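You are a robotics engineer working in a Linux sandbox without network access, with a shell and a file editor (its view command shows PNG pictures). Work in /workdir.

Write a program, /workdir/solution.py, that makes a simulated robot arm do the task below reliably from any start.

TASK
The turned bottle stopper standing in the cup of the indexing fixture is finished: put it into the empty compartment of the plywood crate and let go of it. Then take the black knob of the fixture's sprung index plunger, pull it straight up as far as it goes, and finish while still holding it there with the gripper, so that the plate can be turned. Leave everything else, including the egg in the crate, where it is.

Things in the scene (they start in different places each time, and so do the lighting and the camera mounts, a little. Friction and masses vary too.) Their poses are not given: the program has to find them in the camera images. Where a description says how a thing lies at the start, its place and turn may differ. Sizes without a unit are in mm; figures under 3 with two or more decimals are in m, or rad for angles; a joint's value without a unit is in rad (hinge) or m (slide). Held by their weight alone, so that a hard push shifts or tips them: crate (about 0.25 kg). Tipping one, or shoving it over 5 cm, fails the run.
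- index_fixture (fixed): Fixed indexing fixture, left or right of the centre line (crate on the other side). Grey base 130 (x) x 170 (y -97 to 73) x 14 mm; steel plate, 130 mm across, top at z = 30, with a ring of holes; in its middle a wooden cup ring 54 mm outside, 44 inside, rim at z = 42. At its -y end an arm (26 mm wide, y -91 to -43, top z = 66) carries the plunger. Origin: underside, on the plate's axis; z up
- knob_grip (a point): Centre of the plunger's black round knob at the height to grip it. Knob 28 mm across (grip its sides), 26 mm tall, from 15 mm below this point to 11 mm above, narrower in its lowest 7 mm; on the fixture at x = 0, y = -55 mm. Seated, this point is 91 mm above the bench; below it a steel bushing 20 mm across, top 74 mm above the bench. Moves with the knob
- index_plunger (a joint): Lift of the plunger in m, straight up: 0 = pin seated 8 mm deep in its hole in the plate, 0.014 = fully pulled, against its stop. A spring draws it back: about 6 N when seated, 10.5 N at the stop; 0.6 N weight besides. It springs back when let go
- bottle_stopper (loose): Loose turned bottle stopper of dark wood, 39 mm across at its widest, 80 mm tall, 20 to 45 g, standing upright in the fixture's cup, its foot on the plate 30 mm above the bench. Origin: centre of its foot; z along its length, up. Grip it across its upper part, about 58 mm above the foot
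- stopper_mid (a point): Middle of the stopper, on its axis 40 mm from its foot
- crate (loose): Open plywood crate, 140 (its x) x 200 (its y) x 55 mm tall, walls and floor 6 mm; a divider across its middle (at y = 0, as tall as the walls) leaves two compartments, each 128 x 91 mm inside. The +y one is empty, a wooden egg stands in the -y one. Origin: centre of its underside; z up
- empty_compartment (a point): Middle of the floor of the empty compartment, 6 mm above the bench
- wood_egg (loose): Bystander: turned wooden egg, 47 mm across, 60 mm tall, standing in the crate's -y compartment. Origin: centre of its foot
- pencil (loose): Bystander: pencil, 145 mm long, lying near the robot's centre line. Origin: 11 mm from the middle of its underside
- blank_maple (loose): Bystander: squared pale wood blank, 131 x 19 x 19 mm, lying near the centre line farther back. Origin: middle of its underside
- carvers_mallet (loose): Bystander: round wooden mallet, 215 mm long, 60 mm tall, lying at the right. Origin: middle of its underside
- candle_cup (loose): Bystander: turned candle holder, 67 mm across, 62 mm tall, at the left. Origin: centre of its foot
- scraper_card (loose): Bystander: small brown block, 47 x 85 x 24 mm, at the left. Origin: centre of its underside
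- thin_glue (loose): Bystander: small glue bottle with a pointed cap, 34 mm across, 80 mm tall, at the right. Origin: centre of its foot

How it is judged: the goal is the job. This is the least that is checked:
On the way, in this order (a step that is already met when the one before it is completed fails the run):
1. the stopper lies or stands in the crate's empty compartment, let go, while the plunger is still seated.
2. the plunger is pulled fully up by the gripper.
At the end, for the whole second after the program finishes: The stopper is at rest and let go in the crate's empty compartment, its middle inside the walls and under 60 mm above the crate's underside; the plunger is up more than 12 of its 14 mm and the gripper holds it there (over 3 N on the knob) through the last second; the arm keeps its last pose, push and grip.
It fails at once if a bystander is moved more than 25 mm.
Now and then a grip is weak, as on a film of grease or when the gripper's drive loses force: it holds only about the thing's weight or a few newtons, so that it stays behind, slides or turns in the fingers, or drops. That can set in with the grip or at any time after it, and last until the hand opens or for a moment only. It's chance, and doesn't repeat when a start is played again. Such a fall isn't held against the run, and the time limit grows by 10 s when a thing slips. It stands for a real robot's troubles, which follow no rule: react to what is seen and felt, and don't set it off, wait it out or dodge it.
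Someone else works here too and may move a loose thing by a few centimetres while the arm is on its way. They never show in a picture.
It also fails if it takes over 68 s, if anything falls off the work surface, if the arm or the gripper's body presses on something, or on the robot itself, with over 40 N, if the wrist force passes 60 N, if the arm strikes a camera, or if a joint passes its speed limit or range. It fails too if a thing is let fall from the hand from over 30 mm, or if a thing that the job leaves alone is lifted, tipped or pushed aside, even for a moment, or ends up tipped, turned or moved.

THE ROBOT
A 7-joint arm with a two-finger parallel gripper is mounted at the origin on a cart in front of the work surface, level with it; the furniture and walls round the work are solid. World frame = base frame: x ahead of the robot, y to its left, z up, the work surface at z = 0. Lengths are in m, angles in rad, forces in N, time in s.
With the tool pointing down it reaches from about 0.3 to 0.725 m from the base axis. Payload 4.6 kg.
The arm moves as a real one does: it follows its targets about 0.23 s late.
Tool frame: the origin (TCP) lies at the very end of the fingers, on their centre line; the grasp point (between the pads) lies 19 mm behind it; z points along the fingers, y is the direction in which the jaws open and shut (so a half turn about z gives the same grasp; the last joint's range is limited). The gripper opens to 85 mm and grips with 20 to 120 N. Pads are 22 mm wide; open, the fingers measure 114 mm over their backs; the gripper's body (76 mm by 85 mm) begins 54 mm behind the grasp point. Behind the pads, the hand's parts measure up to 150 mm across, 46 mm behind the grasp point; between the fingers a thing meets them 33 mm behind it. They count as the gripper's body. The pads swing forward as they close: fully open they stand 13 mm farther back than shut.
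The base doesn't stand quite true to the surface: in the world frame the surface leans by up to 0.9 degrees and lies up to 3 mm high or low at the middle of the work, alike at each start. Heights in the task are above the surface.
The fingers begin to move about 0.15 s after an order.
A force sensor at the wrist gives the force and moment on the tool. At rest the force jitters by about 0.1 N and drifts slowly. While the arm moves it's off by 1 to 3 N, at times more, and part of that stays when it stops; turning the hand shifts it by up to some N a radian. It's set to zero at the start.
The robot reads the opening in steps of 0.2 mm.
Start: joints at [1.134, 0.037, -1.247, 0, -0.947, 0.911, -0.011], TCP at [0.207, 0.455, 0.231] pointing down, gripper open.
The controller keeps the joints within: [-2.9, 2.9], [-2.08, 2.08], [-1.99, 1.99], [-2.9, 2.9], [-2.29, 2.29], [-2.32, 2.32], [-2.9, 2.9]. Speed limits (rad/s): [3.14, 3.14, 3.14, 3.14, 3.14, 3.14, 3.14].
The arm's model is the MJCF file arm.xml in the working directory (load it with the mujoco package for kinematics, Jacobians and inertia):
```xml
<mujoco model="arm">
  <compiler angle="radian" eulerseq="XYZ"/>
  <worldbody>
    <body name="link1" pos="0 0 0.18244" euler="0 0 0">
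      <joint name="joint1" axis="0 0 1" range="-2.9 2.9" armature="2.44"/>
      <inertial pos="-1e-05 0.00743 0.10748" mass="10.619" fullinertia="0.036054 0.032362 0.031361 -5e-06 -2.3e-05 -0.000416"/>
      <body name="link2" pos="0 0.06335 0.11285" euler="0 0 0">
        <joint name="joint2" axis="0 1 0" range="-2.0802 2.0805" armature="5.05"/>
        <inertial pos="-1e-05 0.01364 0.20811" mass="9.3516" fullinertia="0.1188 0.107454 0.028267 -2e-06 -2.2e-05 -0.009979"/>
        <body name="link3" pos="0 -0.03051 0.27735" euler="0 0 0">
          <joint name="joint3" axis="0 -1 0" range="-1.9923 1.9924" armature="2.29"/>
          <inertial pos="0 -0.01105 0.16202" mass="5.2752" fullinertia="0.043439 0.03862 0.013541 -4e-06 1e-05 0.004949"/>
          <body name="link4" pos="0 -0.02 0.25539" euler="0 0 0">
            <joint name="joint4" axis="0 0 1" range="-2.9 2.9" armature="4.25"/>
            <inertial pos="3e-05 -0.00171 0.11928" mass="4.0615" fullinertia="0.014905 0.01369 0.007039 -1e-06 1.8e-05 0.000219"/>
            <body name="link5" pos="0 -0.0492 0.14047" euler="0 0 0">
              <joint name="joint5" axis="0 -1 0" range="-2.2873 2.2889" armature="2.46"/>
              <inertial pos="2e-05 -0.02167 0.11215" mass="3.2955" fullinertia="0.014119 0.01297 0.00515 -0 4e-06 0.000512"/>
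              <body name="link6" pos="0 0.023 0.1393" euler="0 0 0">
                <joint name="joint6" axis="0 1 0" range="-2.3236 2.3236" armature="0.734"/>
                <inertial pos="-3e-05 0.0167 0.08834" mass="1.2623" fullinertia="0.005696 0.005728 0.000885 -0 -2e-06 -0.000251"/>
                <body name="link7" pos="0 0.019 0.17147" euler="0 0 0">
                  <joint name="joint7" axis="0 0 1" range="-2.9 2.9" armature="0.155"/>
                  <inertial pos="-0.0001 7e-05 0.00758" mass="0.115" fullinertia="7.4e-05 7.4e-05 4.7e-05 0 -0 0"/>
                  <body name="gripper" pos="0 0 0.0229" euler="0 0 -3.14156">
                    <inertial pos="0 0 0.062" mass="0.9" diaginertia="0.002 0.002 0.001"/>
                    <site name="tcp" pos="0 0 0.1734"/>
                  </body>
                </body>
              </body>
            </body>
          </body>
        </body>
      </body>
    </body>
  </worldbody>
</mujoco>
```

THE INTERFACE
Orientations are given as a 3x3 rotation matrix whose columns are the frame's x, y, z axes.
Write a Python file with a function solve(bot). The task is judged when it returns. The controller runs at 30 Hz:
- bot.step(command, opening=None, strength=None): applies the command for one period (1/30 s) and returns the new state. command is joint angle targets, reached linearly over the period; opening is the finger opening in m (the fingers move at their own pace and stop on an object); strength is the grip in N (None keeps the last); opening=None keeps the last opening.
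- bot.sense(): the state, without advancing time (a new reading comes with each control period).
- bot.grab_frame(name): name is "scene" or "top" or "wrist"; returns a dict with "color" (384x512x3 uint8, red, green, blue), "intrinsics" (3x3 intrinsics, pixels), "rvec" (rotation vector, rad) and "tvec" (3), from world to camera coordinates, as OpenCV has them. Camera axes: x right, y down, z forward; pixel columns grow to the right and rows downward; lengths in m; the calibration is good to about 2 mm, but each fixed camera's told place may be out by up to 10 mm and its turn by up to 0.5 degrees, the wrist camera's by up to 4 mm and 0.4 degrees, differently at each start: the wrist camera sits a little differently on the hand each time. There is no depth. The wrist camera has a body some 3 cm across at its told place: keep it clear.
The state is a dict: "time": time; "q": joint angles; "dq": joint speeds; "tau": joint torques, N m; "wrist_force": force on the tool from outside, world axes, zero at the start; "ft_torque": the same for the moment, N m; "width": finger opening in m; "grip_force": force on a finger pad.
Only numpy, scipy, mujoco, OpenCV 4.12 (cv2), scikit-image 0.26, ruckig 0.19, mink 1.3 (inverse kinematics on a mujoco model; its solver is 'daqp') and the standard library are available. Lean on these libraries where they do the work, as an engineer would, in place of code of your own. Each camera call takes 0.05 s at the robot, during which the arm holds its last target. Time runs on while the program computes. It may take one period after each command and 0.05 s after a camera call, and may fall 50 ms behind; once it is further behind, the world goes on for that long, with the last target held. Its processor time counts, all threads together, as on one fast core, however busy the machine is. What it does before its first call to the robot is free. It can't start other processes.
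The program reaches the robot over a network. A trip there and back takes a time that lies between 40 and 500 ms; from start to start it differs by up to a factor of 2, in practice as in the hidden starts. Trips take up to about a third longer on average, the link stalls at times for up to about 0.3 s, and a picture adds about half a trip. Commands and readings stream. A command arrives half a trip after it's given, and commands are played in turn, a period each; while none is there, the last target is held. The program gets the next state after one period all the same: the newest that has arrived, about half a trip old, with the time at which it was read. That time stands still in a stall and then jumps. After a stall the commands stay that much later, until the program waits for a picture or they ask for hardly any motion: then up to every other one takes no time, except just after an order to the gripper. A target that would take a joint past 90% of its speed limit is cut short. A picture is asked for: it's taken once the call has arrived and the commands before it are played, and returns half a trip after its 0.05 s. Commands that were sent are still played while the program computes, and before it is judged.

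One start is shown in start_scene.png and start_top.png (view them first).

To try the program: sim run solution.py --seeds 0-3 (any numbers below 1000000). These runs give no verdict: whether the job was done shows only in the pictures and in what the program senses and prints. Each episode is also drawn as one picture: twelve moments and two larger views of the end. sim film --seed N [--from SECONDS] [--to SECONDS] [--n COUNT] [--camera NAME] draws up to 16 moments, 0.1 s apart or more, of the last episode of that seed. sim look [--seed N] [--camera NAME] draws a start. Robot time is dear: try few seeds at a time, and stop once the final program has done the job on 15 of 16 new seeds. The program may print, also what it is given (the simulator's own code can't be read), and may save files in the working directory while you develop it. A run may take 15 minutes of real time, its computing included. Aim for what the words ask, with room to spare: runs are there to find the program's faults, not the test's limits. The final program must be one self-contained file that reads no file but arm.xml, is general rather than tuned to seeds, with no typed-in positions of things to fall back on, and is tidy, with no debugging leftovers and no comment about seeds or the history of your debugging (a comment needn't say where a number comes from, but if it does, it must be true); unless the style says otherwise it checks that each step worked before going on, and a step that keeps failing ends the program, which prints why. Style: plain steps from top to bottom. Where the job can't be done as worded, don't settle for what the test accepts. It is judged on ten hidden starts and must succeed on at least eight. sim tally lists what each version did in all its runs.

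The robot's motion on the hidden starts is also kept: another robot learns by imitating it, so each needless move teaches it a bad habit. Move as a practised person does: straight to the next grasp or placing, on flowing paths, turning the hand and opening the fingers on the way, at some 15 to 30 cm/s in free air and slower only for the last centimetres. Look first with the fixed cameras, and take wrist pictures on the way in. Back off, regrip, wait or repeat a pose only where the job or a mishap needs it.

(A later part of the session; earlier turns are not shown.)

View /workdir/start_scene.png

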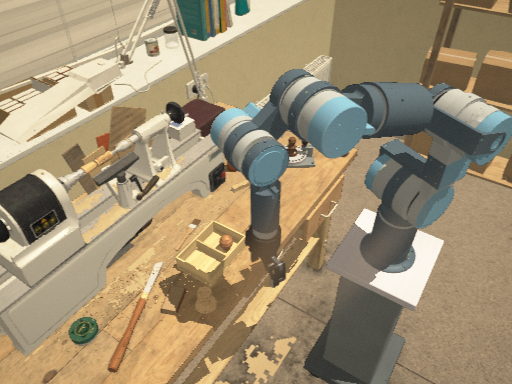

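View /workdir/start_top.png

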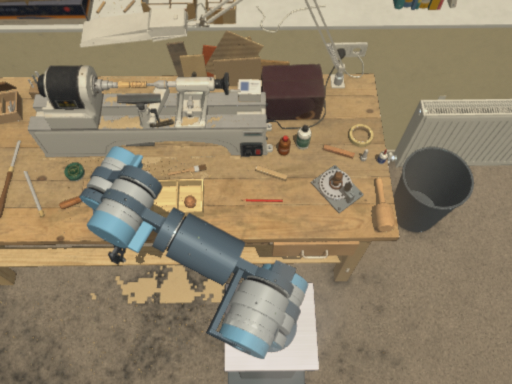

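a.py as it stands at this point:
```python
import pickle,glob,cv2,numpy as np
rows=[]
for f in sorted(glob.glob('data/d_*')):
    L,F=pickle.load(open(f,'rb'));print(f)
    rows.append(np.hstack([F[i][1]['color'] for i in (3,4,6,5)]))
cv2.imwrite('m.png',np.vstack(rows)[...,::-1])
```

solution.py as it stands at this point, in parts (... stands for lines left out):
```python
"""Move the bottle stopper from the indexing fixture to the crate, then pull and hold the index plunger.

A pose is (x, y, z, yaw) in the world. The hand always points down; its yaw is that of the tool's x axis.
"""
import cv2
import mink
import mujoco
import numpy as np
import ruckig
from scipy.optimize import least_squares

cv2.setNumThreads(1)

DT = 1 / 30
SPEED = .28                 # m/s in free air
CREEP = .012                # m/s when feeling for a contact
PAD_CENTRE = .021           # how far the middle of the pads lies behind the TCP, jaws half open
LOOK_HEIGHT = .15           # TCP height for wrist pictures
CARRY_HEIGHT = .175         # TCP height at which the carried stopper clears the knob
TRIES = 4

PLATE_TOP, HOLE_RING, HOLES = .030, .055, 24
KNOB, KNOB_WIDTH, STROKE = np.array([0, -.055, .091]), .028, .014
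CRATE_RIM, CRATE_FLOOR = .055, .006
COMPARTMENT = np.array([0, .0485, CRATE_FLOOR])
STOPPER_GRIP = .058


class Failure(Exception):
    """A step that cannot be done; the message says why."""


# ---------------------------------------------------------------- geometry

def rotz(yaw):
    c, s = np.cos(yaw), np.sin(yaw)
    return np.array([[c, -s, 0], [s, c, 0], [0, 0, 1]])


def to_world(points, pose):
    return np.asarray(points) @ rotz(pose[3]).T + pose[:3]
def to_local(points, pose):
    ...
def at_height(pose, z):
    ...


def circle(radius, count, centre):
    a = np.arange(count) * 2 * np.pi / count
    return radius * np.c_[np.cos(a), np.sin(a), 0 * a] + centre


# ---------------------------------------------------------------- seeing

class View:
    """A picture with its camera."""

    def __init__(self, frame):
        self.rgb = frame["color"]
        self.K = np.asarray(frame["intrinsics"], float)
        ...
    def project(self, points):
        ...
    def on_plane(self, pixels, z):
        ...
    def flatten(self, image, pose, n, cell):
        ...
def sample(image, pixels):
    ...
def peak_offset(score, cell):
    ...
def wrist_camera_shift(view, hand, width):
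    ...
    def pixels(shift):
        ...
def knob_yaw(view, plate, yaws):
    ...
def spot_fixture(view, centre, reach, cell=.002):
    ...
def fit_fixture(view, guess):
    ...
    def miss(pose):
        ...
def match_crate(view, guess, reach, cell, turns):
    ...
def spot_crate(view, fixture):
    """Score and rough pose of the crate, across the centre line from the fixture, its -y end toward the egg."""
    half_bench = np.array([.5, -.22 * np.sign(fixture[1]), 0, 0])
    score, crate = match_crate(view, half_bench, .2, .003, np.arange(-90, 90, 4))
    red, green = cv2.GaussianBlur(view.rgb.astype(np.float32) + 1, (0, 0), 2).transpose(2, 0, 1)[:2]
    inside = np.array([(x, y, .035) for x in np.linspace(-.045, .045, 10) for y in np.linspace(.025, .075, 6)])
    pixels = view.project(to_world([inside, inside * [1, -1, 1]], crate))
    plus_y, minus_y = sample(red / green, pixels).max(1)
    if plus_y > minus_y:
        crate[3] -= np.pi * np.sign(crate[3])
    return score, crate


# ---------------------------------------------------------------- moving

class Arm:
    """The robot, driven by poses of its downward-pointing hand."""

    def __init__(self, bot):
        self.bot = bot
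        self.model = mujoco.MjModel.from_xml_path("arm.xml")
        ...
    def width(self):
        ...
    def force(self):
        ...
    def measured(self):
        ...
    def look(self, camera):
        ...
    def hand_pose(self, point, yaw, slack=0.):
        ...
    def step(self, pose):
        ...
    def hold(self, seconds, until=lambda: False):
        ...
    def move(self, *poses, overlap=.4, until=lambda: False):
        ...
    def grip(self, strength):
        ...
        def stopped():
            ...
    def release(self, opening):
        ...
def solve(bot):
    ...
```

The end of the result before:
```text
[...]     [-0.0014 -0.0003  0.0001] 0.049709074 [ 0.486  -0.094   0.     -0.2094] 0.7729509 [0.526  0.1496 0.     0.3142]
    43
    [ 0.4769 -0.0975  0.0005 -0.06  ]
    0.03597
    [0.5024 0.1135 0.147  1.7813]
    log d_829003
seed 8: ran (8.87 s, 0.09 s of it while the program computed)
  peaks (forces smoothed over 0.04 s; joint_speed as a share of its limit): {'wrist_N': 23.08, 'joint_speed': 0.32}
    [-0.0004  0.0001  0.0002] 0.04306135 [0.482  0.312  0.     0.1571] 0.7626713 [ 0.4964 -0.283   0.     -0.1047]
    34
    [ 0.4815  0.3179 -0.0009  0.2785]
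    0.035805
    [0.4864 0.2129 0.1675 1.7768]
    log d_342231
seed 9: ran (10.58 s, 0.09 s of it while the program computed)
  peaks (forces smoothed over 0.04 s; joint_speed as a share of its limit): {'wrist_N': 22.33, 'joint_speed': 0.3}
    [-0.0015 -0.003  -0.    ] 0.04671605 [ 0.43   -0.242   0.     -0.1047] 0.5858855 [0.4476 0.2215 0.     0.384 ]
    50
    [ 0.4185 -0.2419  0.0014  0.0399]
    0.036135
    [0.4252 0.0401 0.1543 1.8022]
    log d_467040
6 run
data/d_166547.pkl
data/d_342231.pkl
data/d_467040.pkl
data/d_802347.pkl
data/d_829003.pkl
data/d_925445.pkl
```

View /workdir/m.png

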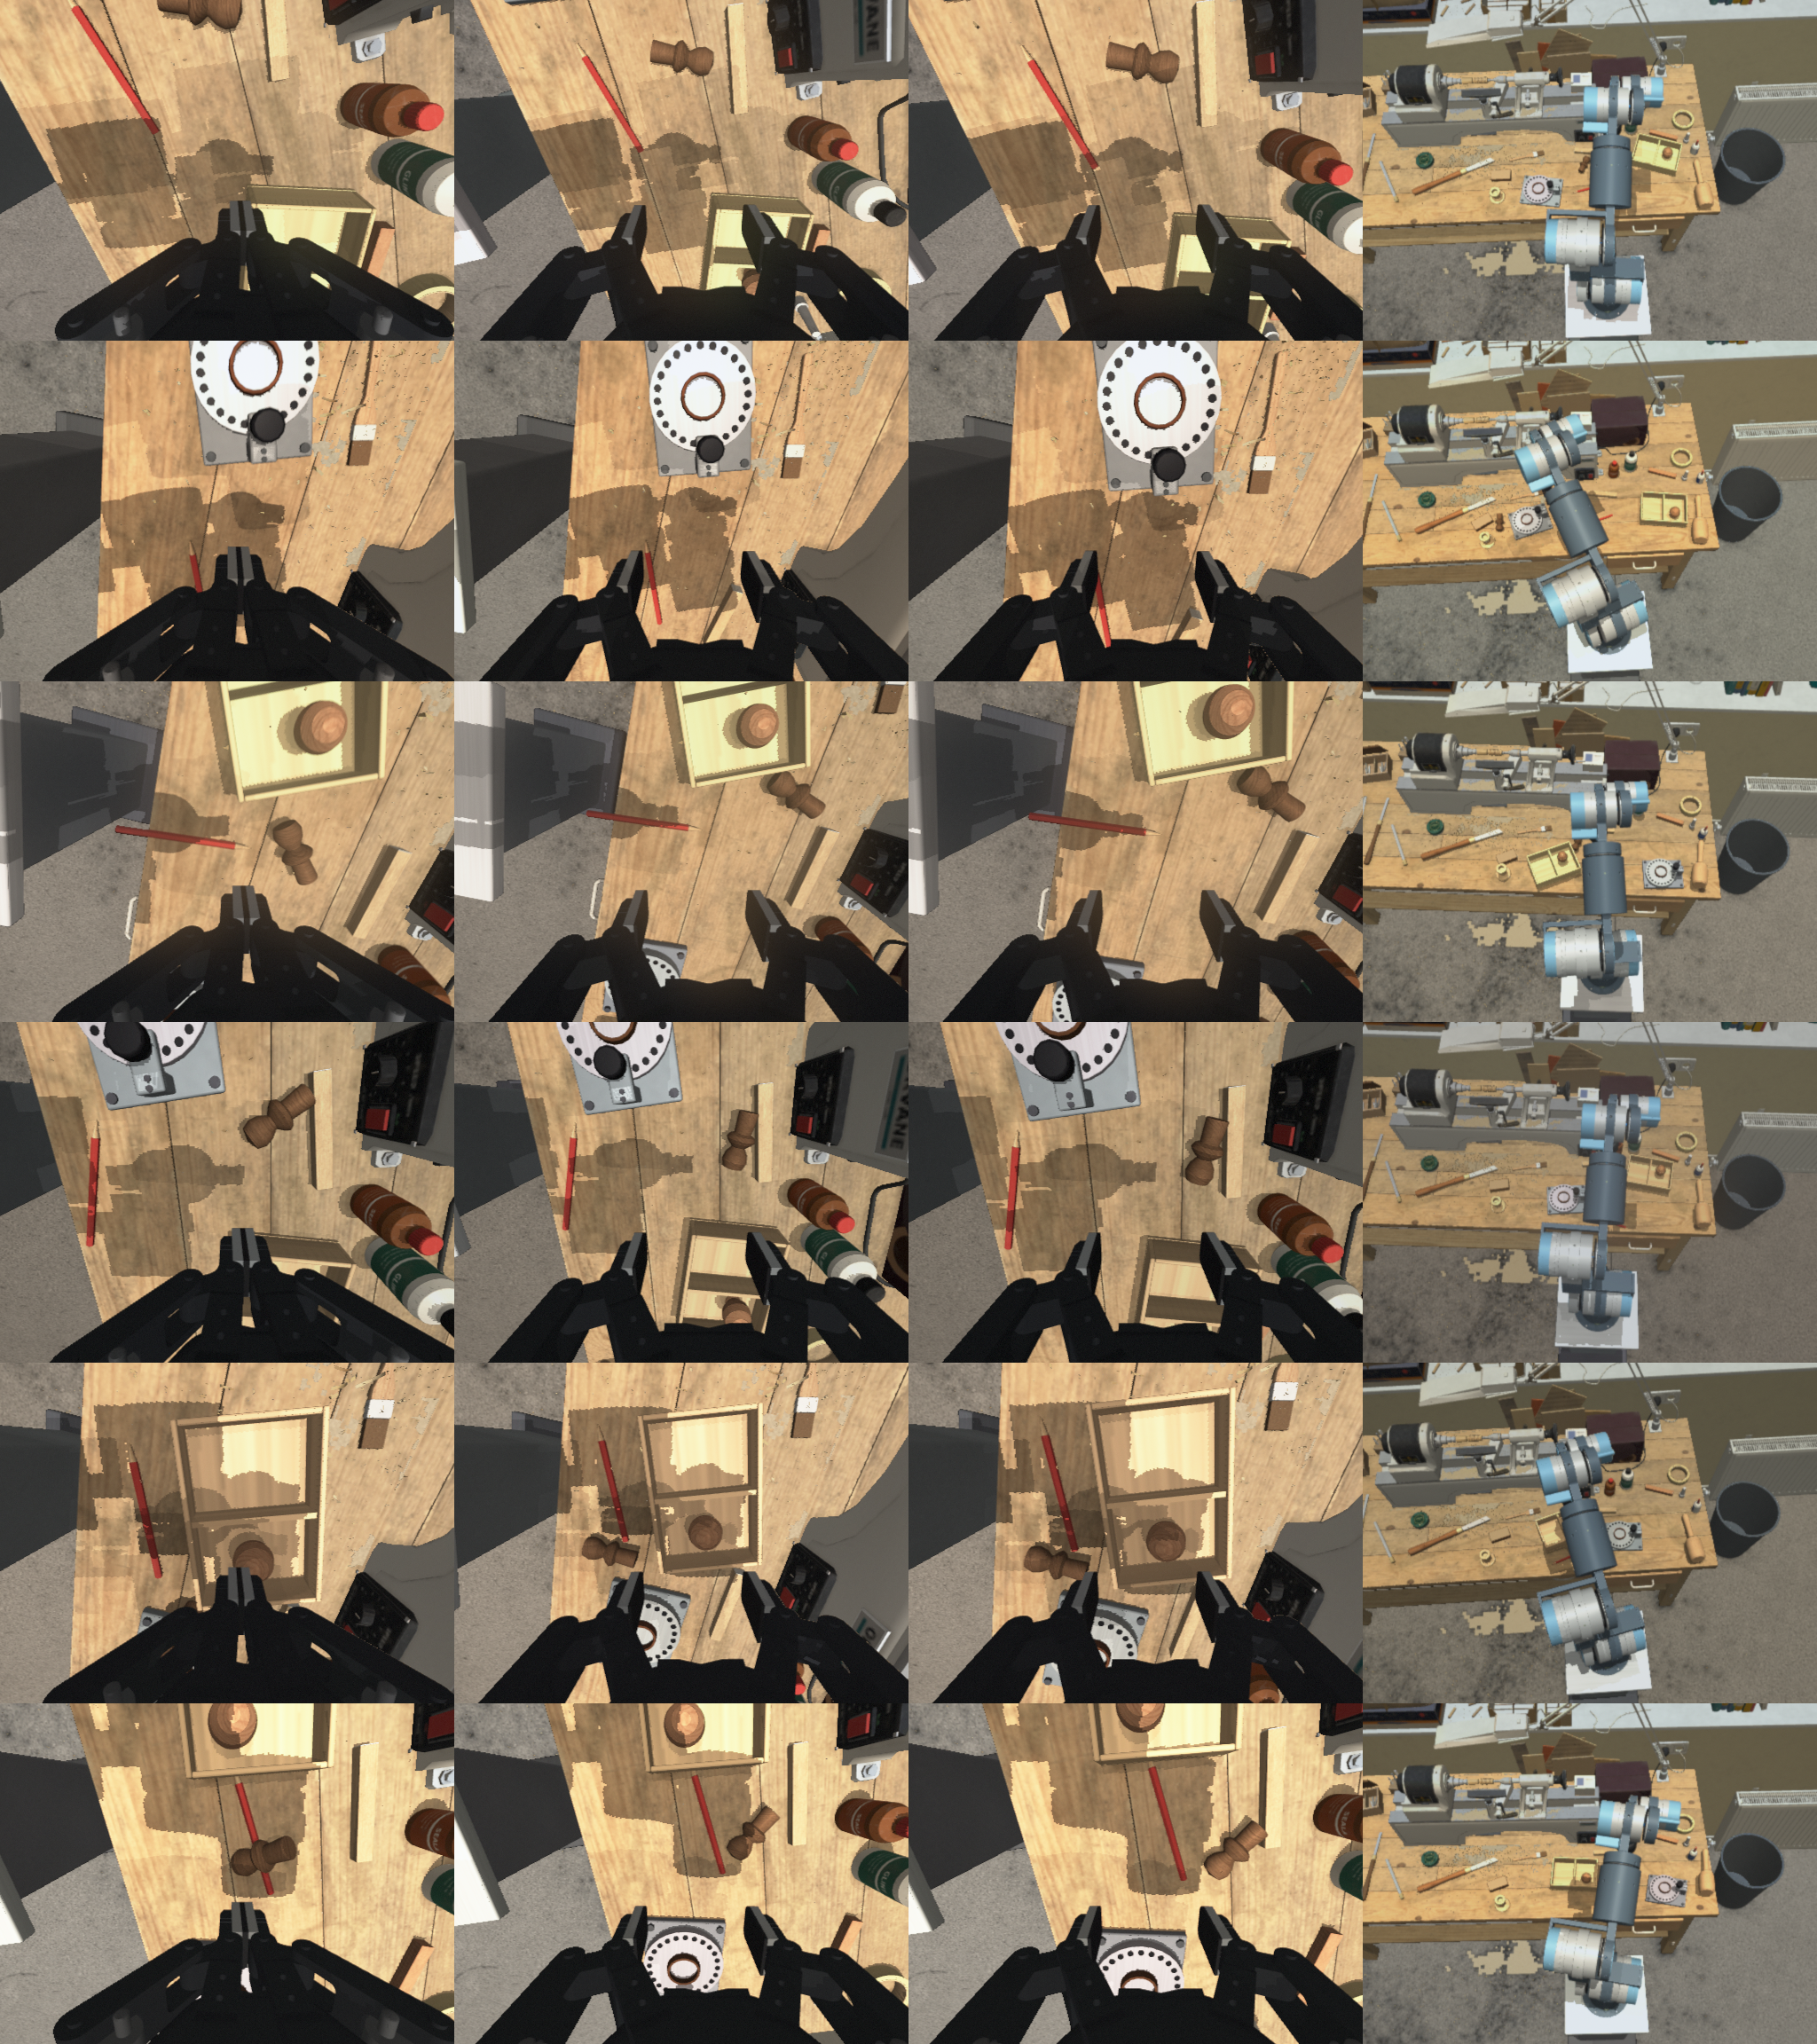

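```bash
cd /workdir; cat > a.py <<'E'
from solution import *
import pickle,glob
rows=[];cr=[]
for f in sorted(glob.glob('data/d_*')):
    L,F=pickle.load(open(f,'rb'))
    r=[]
    for i in (2,6,5):
        v=View(F[i][1]);c=np.log(cv2.GaussianBlur(v.rgb.astype(np.float32),(0,0),.8)+3)
        red=c[...,0]-c[...,1]
        r.append(cv2.applyColorMap(np.uint8(np.clip(red/.7*255,0,255)),cv2.COLORMAP_JET))
    rows.append(np.hstack(r))
    v=View(F[6][1])
    pix={'166547':(263,72),'802347':(337,145),'925445':(365,130)}.get(f[7:13])
    if pix:
        p=v.on_plane([pix],.017)[0];cr.append(v.flatten(v.rgb,np.r_[p,0],300,.0002)[...,::-1])
cv2.imwrite('m.png',np.vstack(rows[:5]));cv2.imwrite('m2.png',np.hstack(cr))
E
python a.py
```

View /workdir/m.png

View /workdir/m2.png

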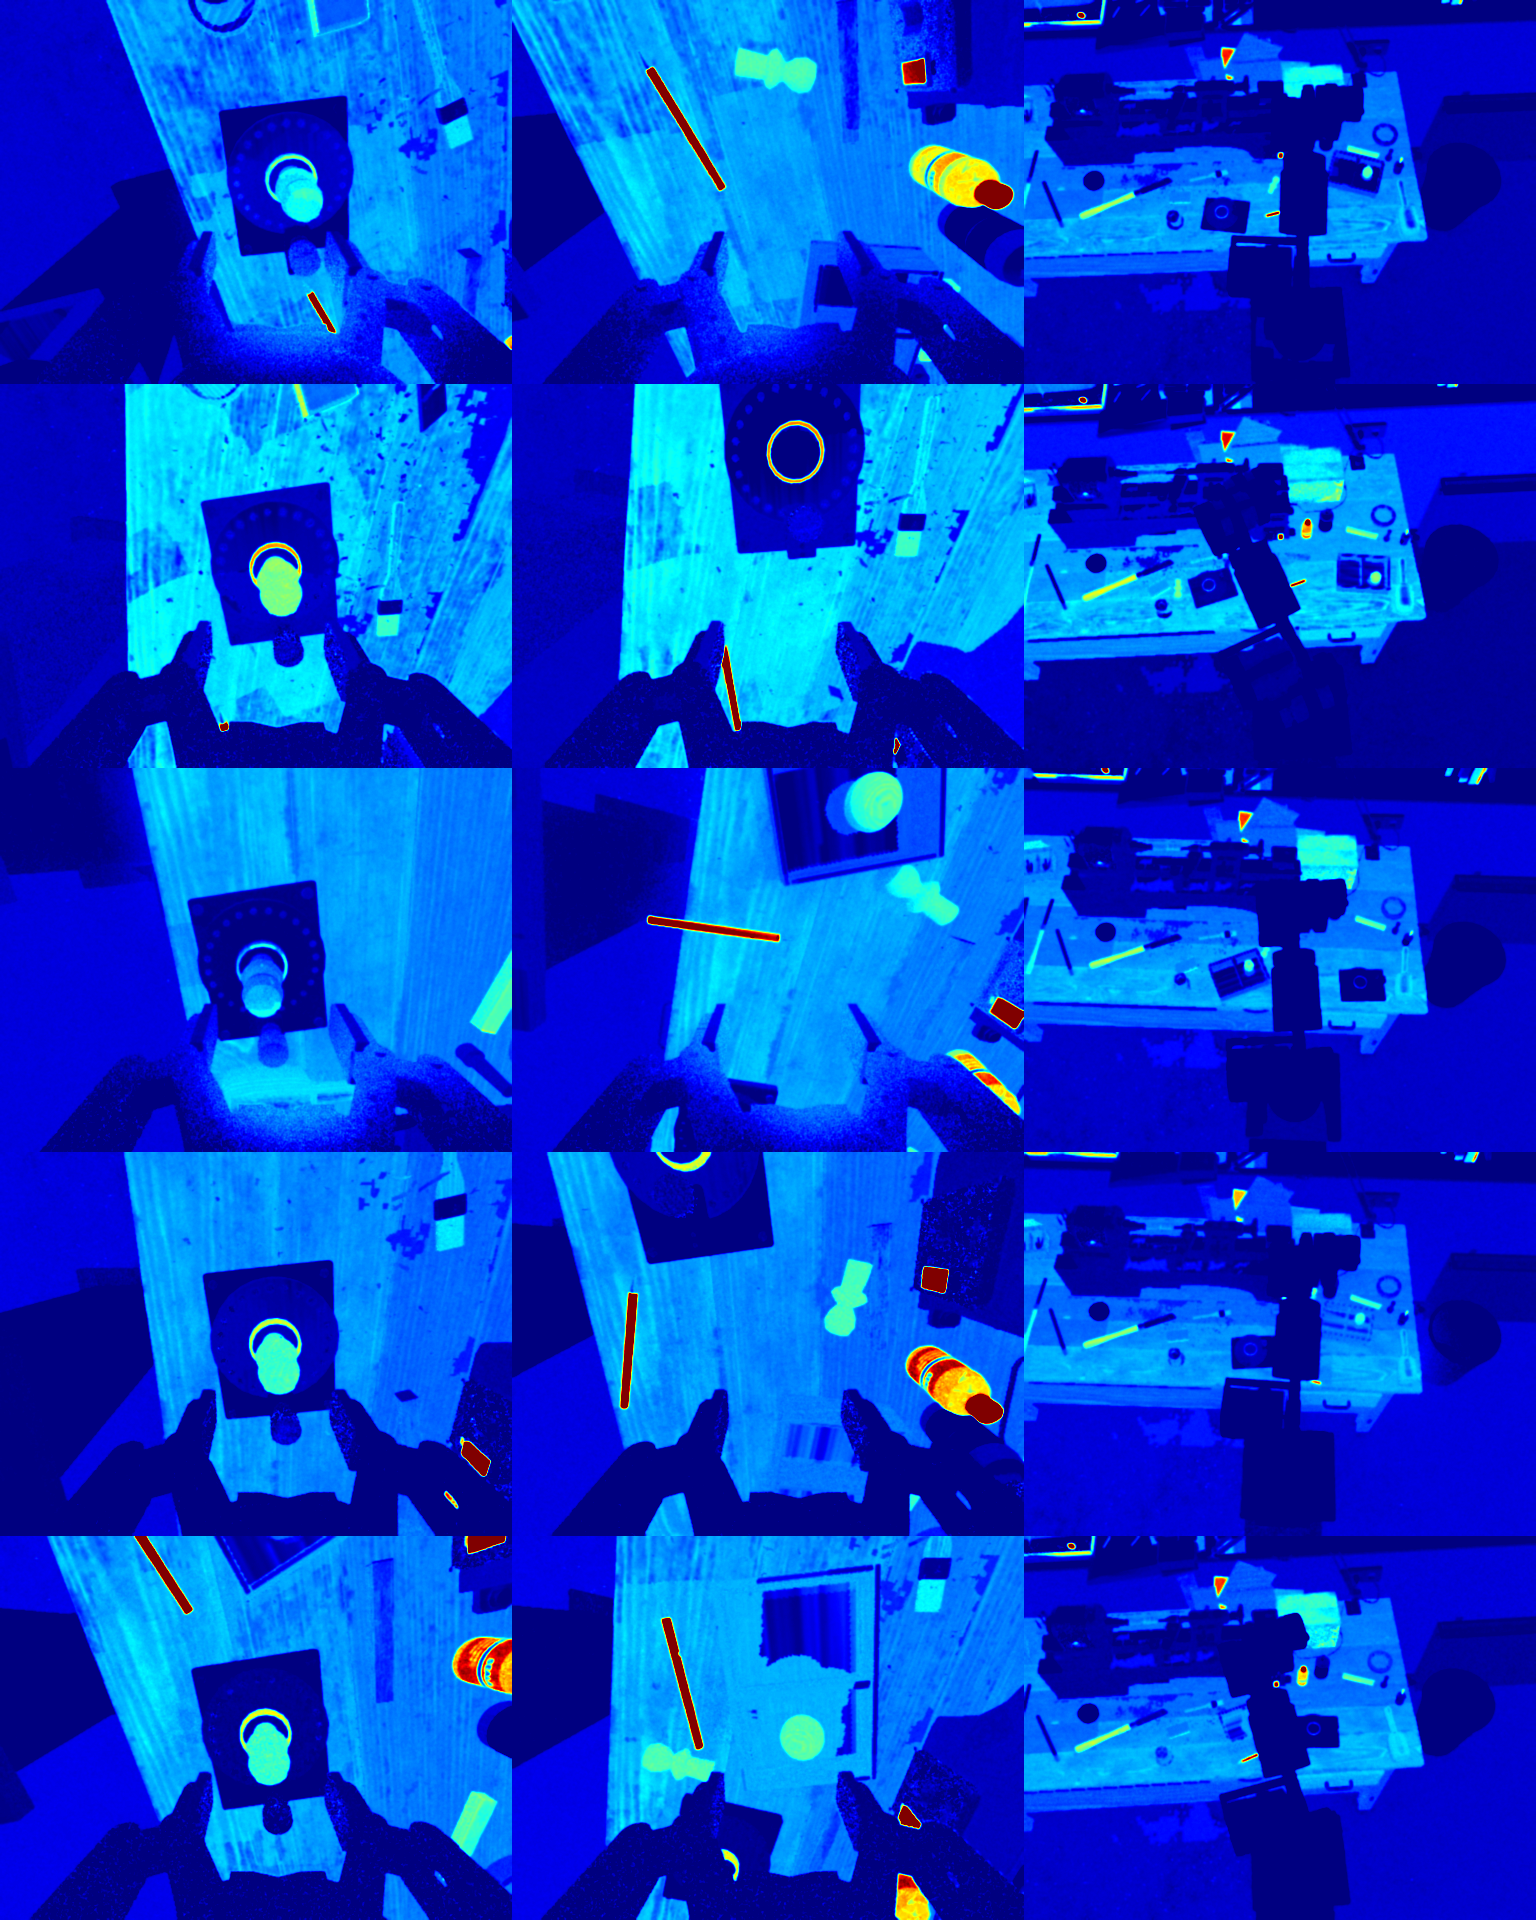

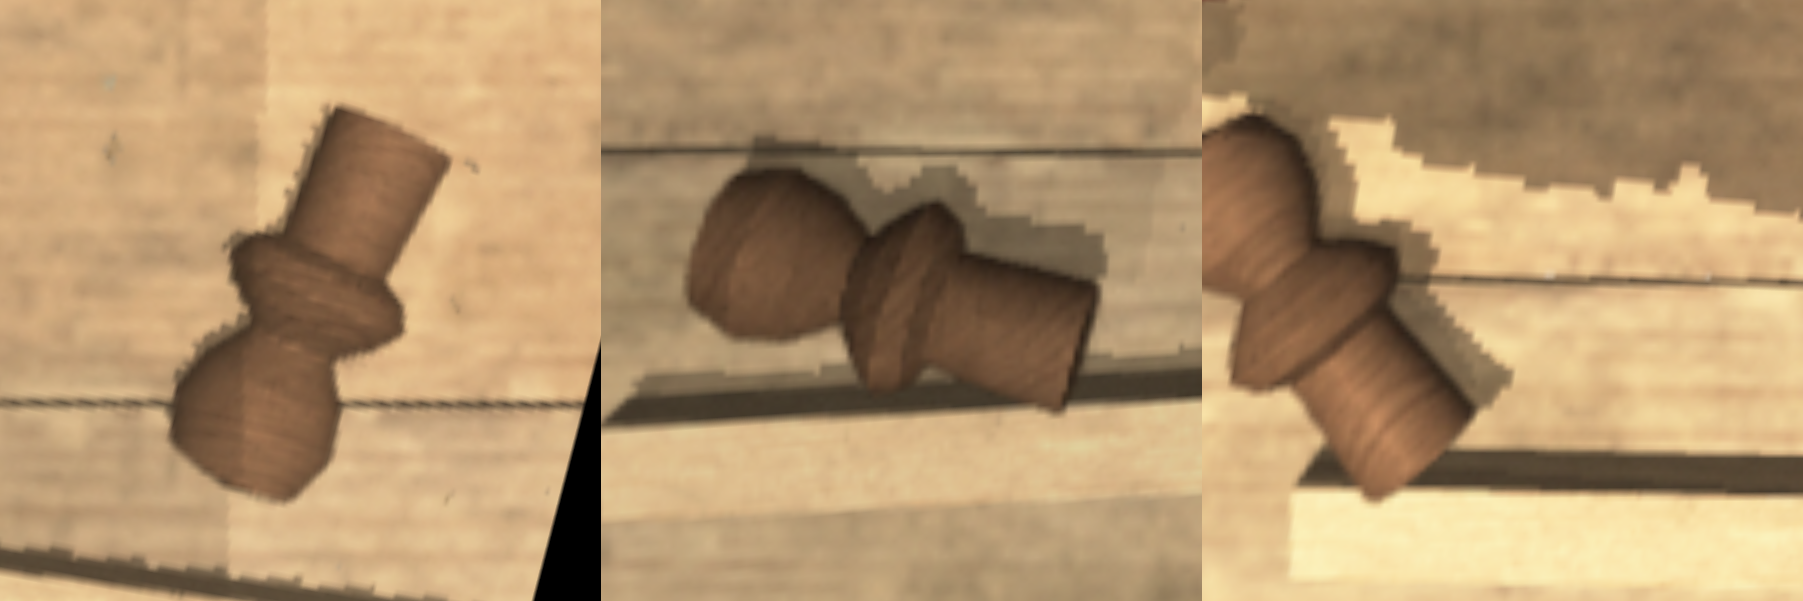

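```bash
cd /workdir; cp solution.py v1.py; python - <<'E'
s=open('v1.py').read()
s=s.replace("import cv2\nimport mink","from typing import NamedTuple\n\nimport cv2\nimport mink").replace("import least_squares","import least_squares, minimize")
a=s.index("DT = 1 / 30");b=s.index("class Failure")
s=s[:a]+'''DT = 1 / 30
SPEED = .28                 # m/s in free air
PAD_CENTRE = .021           # how far the middle of the pads lies behind the TCP, jaws half open
LOOK_HEIGHT = .15           # TCP height for wrist pictures before a grasp
CRATE_LOOK_HEIGHT = .135    # the same over the crate
SEARCH_HEIGHT = .22         # the same when searching for a dropped stopper
CARRY_HEIGHT = .175         # TCP height at which the carried stopper clears the knob
STOPPER_STRENGTH, KNOB_STRENGTH = 20., 60.
STOP_PULL = 15.             # N, clearly more than spring and weight: the plunger is against its stop
TRIES = 5

BENCH_MIDDLE = np.array([.5, 0, 0, 0])      # centre of the area that is searched
PLATE_TOP, HOLE_RING, HOLES = .030, .055, 24
KNOB, KNOB_WIDTH, STROKE = np.array([0, -.055, .091]), .028, .014
CRATE_RIM, COMPARTMENT = .055, np.array([0, .0485, .006])
# The stopper's outline: distances along its axis from its middle, and its radius there.
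STOPPER_LENGTHS = np.array([-40, -11, -9, -5, -1, 7, 14, 23, 28, 38]) * 1e-3
STOPPER_RADII = np.array([12.5, 11.7, 18, 19.5, 17, 9.5, 14.5, 17.5, 17, 12.5]) * 1e-3
UP = np.array([0, 0, 1.])


'''+s[b:]
s=s.replace('''# ---------------------------------------------------------------- seeing
''','''def direction(tilt, heading):
    return np.array([np.sin(tilt) * np.cos(heading), np.sin(tilt) * np.sin(heading), np.cos(tilt)])


class Stopper(NamedTuple):
    middle: np.ndarray
    axis: np.ndarray        # from foot to head

    @property
    def standing(self):
        return abs(self.axis[2]) > .85

    @property
    def heading(self):
        return np.arctan2(self.axis[1], self.axis[0])

    def spine(self):
        return self.middle + np.outer(STOPPER_LENGTHS, self.axis)

    def underside(self):
        """Height of the lowest point of each ring of the outline."""
        return self.spine()[:, 2] - STOPPER_RADII * np.hypot(*self.axis[:2])


class Bench:
    """What is known about the things on the bench."""

    def __init__(self, first_view, fixture, crate):
        self.first_view, self.fixture, self.crate = first_view, fixture, crate

    def relief(self, points):
        """Height of the bench, fixture or crate under each point."""
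        x, y, _ = to_local(points, self.fixture).T
        u, v, _ = to_local(points, self.crate).T
        r, in_crate = np.hypot(x, y), (abs(u) < .070) & (abs(v) < .100)
        levels = [(np.hypot(x, y - KNOB[1]) < KNOB_WIDTH / 2, .102),
                  ((abs(x) < .013) & (abs(y + .067) < .024), .066),
                  (abs(r - .0245) < .0025, .042),
                  (r < .065, PLATE_TOP),
                  ((abs(x) < .065) & (abs(y + .012) < .085), .014),
                  (self.in_compartment(points), COMPARTMENT[2]),
                  (in_crate & (v < -.003), .066),
                  (in_crate, CRATE_RIM)]
        return self.fixture[2] + np.select(*zip(*levels))

    def in_compartment(self, points):
        return np.all(abs(to_local(points, self.crate) - COMPARTMENT)[..., :2] < [.064, .0455], axis=-1)

    def lowest_clear(self, hand, opening):
        """The lowest TCP height at which the hand, open that far, keeps clear of the fixture and the crate."""
        w, lowest = opening / 2, -1
        # Half width, inner and outer side, and height above the TCP of the pads, finger backs, links and body.
        for half, inner, outer, rise in ((.013, .018, w + .010, 0), (.013, w, w + .017, .008),
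                                         (.022, 0, w + .036, .037), (.040, 0, .075, .065)):
            side = np.linspace(inner, outer, int((outer - inner) / .003) + 2)
            x, y = np.meshgrid(np.linspace(-half, half, 13), np.r_[side, -side])
            lowest = max(lowest, self.relief(to_world(np.c_[x.ravel(), y.ravel(), 0 * x.ravel()], hand)).max() - rise)
        return lowest + .003


# ---------------------------------------------------------------- seeing
''')
s=s.replace('''    half_bench = np.array([.5, -.22 * np.sign(fixture[1]), 0, 0])
    score, crate = match_crate(view, half_bench, .2, .003, np.arange(-90, 90, 4))''','''    other_half = BENCH_MIDDLE - [0, .22 * np.sign(fixture[1]), 0, 0]
    score, crate = match_crate(view, other_half, .2, .003, np.arange(-90, 90, 4))''')
s=s.replace('''# ---------------------------------------------------------------- moving
''','''def dark_wood(view, fixture):
    """Per pixel, +1 where it is redder than its ground as the stopper is, -1 where it is not, 0 on the cup ring."""
    log = np.log(cv2.GaussianBlur(view.rgb.astype(np.float32), (0, 0), .8) + 3)
    redness = log[..., 0] - log[..., 1]
    bench = np.percentile(redness[(view.hsv[..., 1] > 70) & (view.hsv[..., 2] > 60)], 60)
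    threshold = np.full_like(redness, bench + .06)
    base = to_world([(-.062, -.094, .014), (.062, -.094, .014), (.062, .070, .014), (-.062, .070, .014)], fixture)
    cv2.fillConvexPoly(threshold, np.int32(view.project(base)), .6 * bench)
    evidence = np.tanh((redness - threshold) / .03)
    evidence[redness > bench + .28] = -1
    pixel = np.linalg.norm(view.eye - fixture[:3]) / view.K[0, 0]
    cup = view.project(to_world(circle(.0245, 24, [0, 0, .037]), fixture))
    return cv2.polylines(evidence, [np.int32(cup)], True, 0, max(round(.008 / pixel), 1))


def stopper_spots(view, bench):
    """Places, the likeliest first, of stopper-sized patches of dark wood that were not there at the start."""
    n, cell, plane = 240, .002, BENCH_MIDDLE + [0, 0, .025, 0]
    disc = cv2.getStructuringElement(cv2.MORPH_ELLIPSE, (7, 7))

    def patches(seen):
        flat = seen.flatten(dark_wood(seen, bench.fixture), plane, n, cell)
        whole = cv2.morphologyEx(np.uint8(flat > 0), cv2.MORPH_CLOSE, disc)
        return cv2.morphologyEx(whole & (flat >= 0), cv2.MORPH_OPEN, disc)

    before = cv2.dilate(patches(bench.first_view), disc, iterations=3)
    _, labels, stats, centres = cv2.connectedComponentsWithStats(patches(view))
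    spots = []
    for k in range(1, len(stats)):
        spot, area = plane[:3] + np.r_[centres[k, ::-1] - n, 0] * cell, stats[k, 4] * cell ** 2
        on_fixture = np.linalg.norm((spot - bench.fixture[:3])[:2]) < .08
        by_egg = np.all(abs(to_local(spot, bench.crate) + COMPARTMENT)[:2] < [.075, .055])
        new = before[labels == k].mean() < .5
        if 6e-4 < area < 6e-3 and .3 < np.hypot(*spot[:2]) < .72 and (new or on_fixture) and not by_egg:
            spots.append((abs(np.log(area / 2.2e-3)), spot))
    return [spot for _, spot in sorted(spots, key=lambda entry: entry[0])]


def fit_outline(view, evidence, stopper_of, starts, steps):
    """The stopper_of(parameters) whose silhouette covers the most dark wood, and the mean evidence inside it."""
    ring = circle(1, 14, 0)[:, :2]

    def covered(parameters):
        stopper = stopper_of(parameters)
        across = np.linalg.svd(stopper.axis[None])[2][1:]
        pixels = view.project(stopper.spine()[:, None] + STOPPER_RADII[:, None, None] * (ring @ across))
        pixels = np.clip(pixels, 0, np.array(evidence.shape[::-1]) - 1)
        (left, top), (right, bottom) = np.int32([pixels.min((0, 1)), pixels.max((0, 1)) + 1])
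        mask = np.zeros((bottom - top, right - left), np.uint8)
        fine = np.int32((pixels - [left, top]) * 16)
        for k in range(len(fine) - 1):
            cv2.fillConvexPoly(mask, cv2.convexHull(fine[k:k + 2].reshape(-1, 2)), 1, shift=4)
        return evidence[top:bottom, left:right][mask > 0]

    def cost(parameters):
        return -covered(parameters).sum()

    fits = [minimize(cost, start, method="Nelder-Mead",
                     options={"initial_simplex": np.vstack([start, start + np.diag(steps)]), "maxfev": 120})
            for start in sorted(np.array(starts, float), key=cost)[:3]]
    best = min(fits, key=lambda fit: fit.fun).x
    return stopper_of(best), covered(best).mean()


def find_stopper(view, bench):
    """The stopper as it rests in a wrist picture, or None."""
    def resting(parameters):
        x, y, tilt, heading = parameters
        level = Stopper(np.array([x, y, 0]), direction(tilt, heading))
        return level._replace(middle=np.array([x, y, np.max(bench.relief(level.spine()) - level.underside())]))

    evidence = dark_wood(view, bench.fixture)
    for spot in stopper_spots(view, bench)[:3]:
        pixel, starts = view.project(spot), []
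        for ground in (0, PLATE_TOP):
            for tilt, height, count in ((0, .04, 2), (.7, .035, 6), (np.pi / 2, .019, 16), (np.pi, .04, 1)):
                x, y, _ = view.on_plane([pixel], ground + height)[0]
                starts += [(x, y, tilt, heading) for heading in np.arange(count) * 2 * np.pi / count]
        stopper, quality = fit_outline(view, evidence, resting, starts, [.005, .005, .15, .25])
        if quality > .5:
            return stopper
    return None


def stopper_in_hand(view, bench, hand, expected):
    """The stopper relative to the hand after it may have slid or swung between the pads."""
    def swung(parameters):
        x, z, angle = parameters
        return Stopper(expected.middle + [x, 0, z], cv2.Rodrigues(np.array([0, angle, 0]))[0] @ expected.axis)

    def in_world(parameters):
        middle, axis = swung(parameters)
        return Stopper(to_world(middle, hand), rotz(hand[3]) @ axis)

    evidence = dark_wood(view, bench.fixture)
    evidence[(view.hsv[..., 1] < 45) | (view.hsv[..., 2] < 35)] = 0     # hidden by the fingers
    starts = [(x, z, angle) for x in (-.015, 0, .015) for z in (0, -.012, -.024) for angle in np.linspace(-1.2, 1.2, 7)]
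    seen, quality = fit_outline(view, evidence, in_world, starts, [.004, .004, .15])
    return Stopper(to_local(seen.middle, hand), seen.axis @ rotz(hand[3])) if quality > .3 else expected


# ---------------------------------------------------------------- moving
''')
open('solution.py','w').write(s)
E
cat > a.py <<'E'
from solution import *
import solution,pickle,glob,time,sys
np.set_printoptions(precision=3,suppress=True)
class B:
    def __init__(s,st):s.st=st
    def sense(s):return s.st
def draw(v,st):
    im=v.rgb.copy()
    if st:
        ac=np.linalg.svd(st.axis[None])[2][1:]
        for c,r in zip(st.spine(),STOPPER_RADII):
            cv2.polylines(im,[np.int32(v.project(c+r*circle(1,20,0)[:,:2]@ac)*16)],True,(0,255,0),1,shift=4)
    return im
_f=solution.fit_outline
def fo(*a):
    r=_f(*a);print('   q',r[1]);return r
solution.fit_outline=fo
def load(f):
    L,F=pickle.load(open(f,'rb'));arm=Arm(B(F[0][2]))
    sh=wrist_camera_shift(View(F[0][1]),arm.target,arm.width)
    def V(i):
        v=View(F[i][1]);arm.state=F[i][2];v.hand=arm.measured()
        if F[i][0]=='wrist':v.eye+=rotz(v.hand[3])@(sh*[1,-1,-1])
        return v
    top=V(1);fx=spot_fixture(top,BENCH_MIDDLE,.45)[1];cr=spot_crate(top,fx)[1];fx=fit_fixture(V(2),fx)
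    return L,F,V,Bench(top,fx,cr)
if __name__=='__main__':
  rows=[]
  for f in sorted(glob.glob('data/d_*')):
    L,F,V,b=load(f);r=[];print(f,b.fixture,'top',stopper_spots(V(5),b))
    for i in (2,3,4,6):
        v=V(i);t=time.time();st=find_stopper(v,b);print(i,len(stopper_spots(v,b)),st,round(time.time()-t,2));r.append(draw(v,st)[:300])
    rows.append(np.hstack(r))
  cv2.imwrite('m.png',np.vstack(rows)[...,::-1])
E
python a.py
```

View /workdir/m.png

```text
Traceback (most recent call last):
  File "/workdir/a.py", line 30, in <module>
    L,F,V,b=load(f);r=[];print(f,b.fixture,'top',stopper_spots(V(5),b))
                                                 ~~~~~~~~~~~~~^^^^^^^^
  File "/workdir/solution.py", line 305, in stopper_spots
    before = cv2.dilate(patches(bench.first_view), disc, iterations=3)
                        ~~~~~~~^^^^^^^^^^^^^^^^^^
  File "/workdir/solution.py", line 301, in patches
    flat = seen.flatten(dark_wood(seen, bench.fixture), plane, n, cell)
                        ~~~~~~~~~^^^^^^^^^^^^^^^^^^^^^
  File "/workdir/solution.py", line 287, in dark_wood
    cv2.fillConvexPoly(threshold, np.int32(view.project(base)), .6 * bench)
    ~~~~~~~~~~~~~~~~~~^^^^^^^^^^^^^^^^^^^^^^^^^^^^^^^^^^^^^^^^^^^^^^^^^^^^^
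cv2.error: OpenCV(4.12.0) :-1: error: (-5:Bad argument) in function 'fillConvexPoly'
> Overload resolution failed:
>  - Scalar value for argument 'color' is not numeric
>  - Scalar value for argument 'color' is not numeric
```

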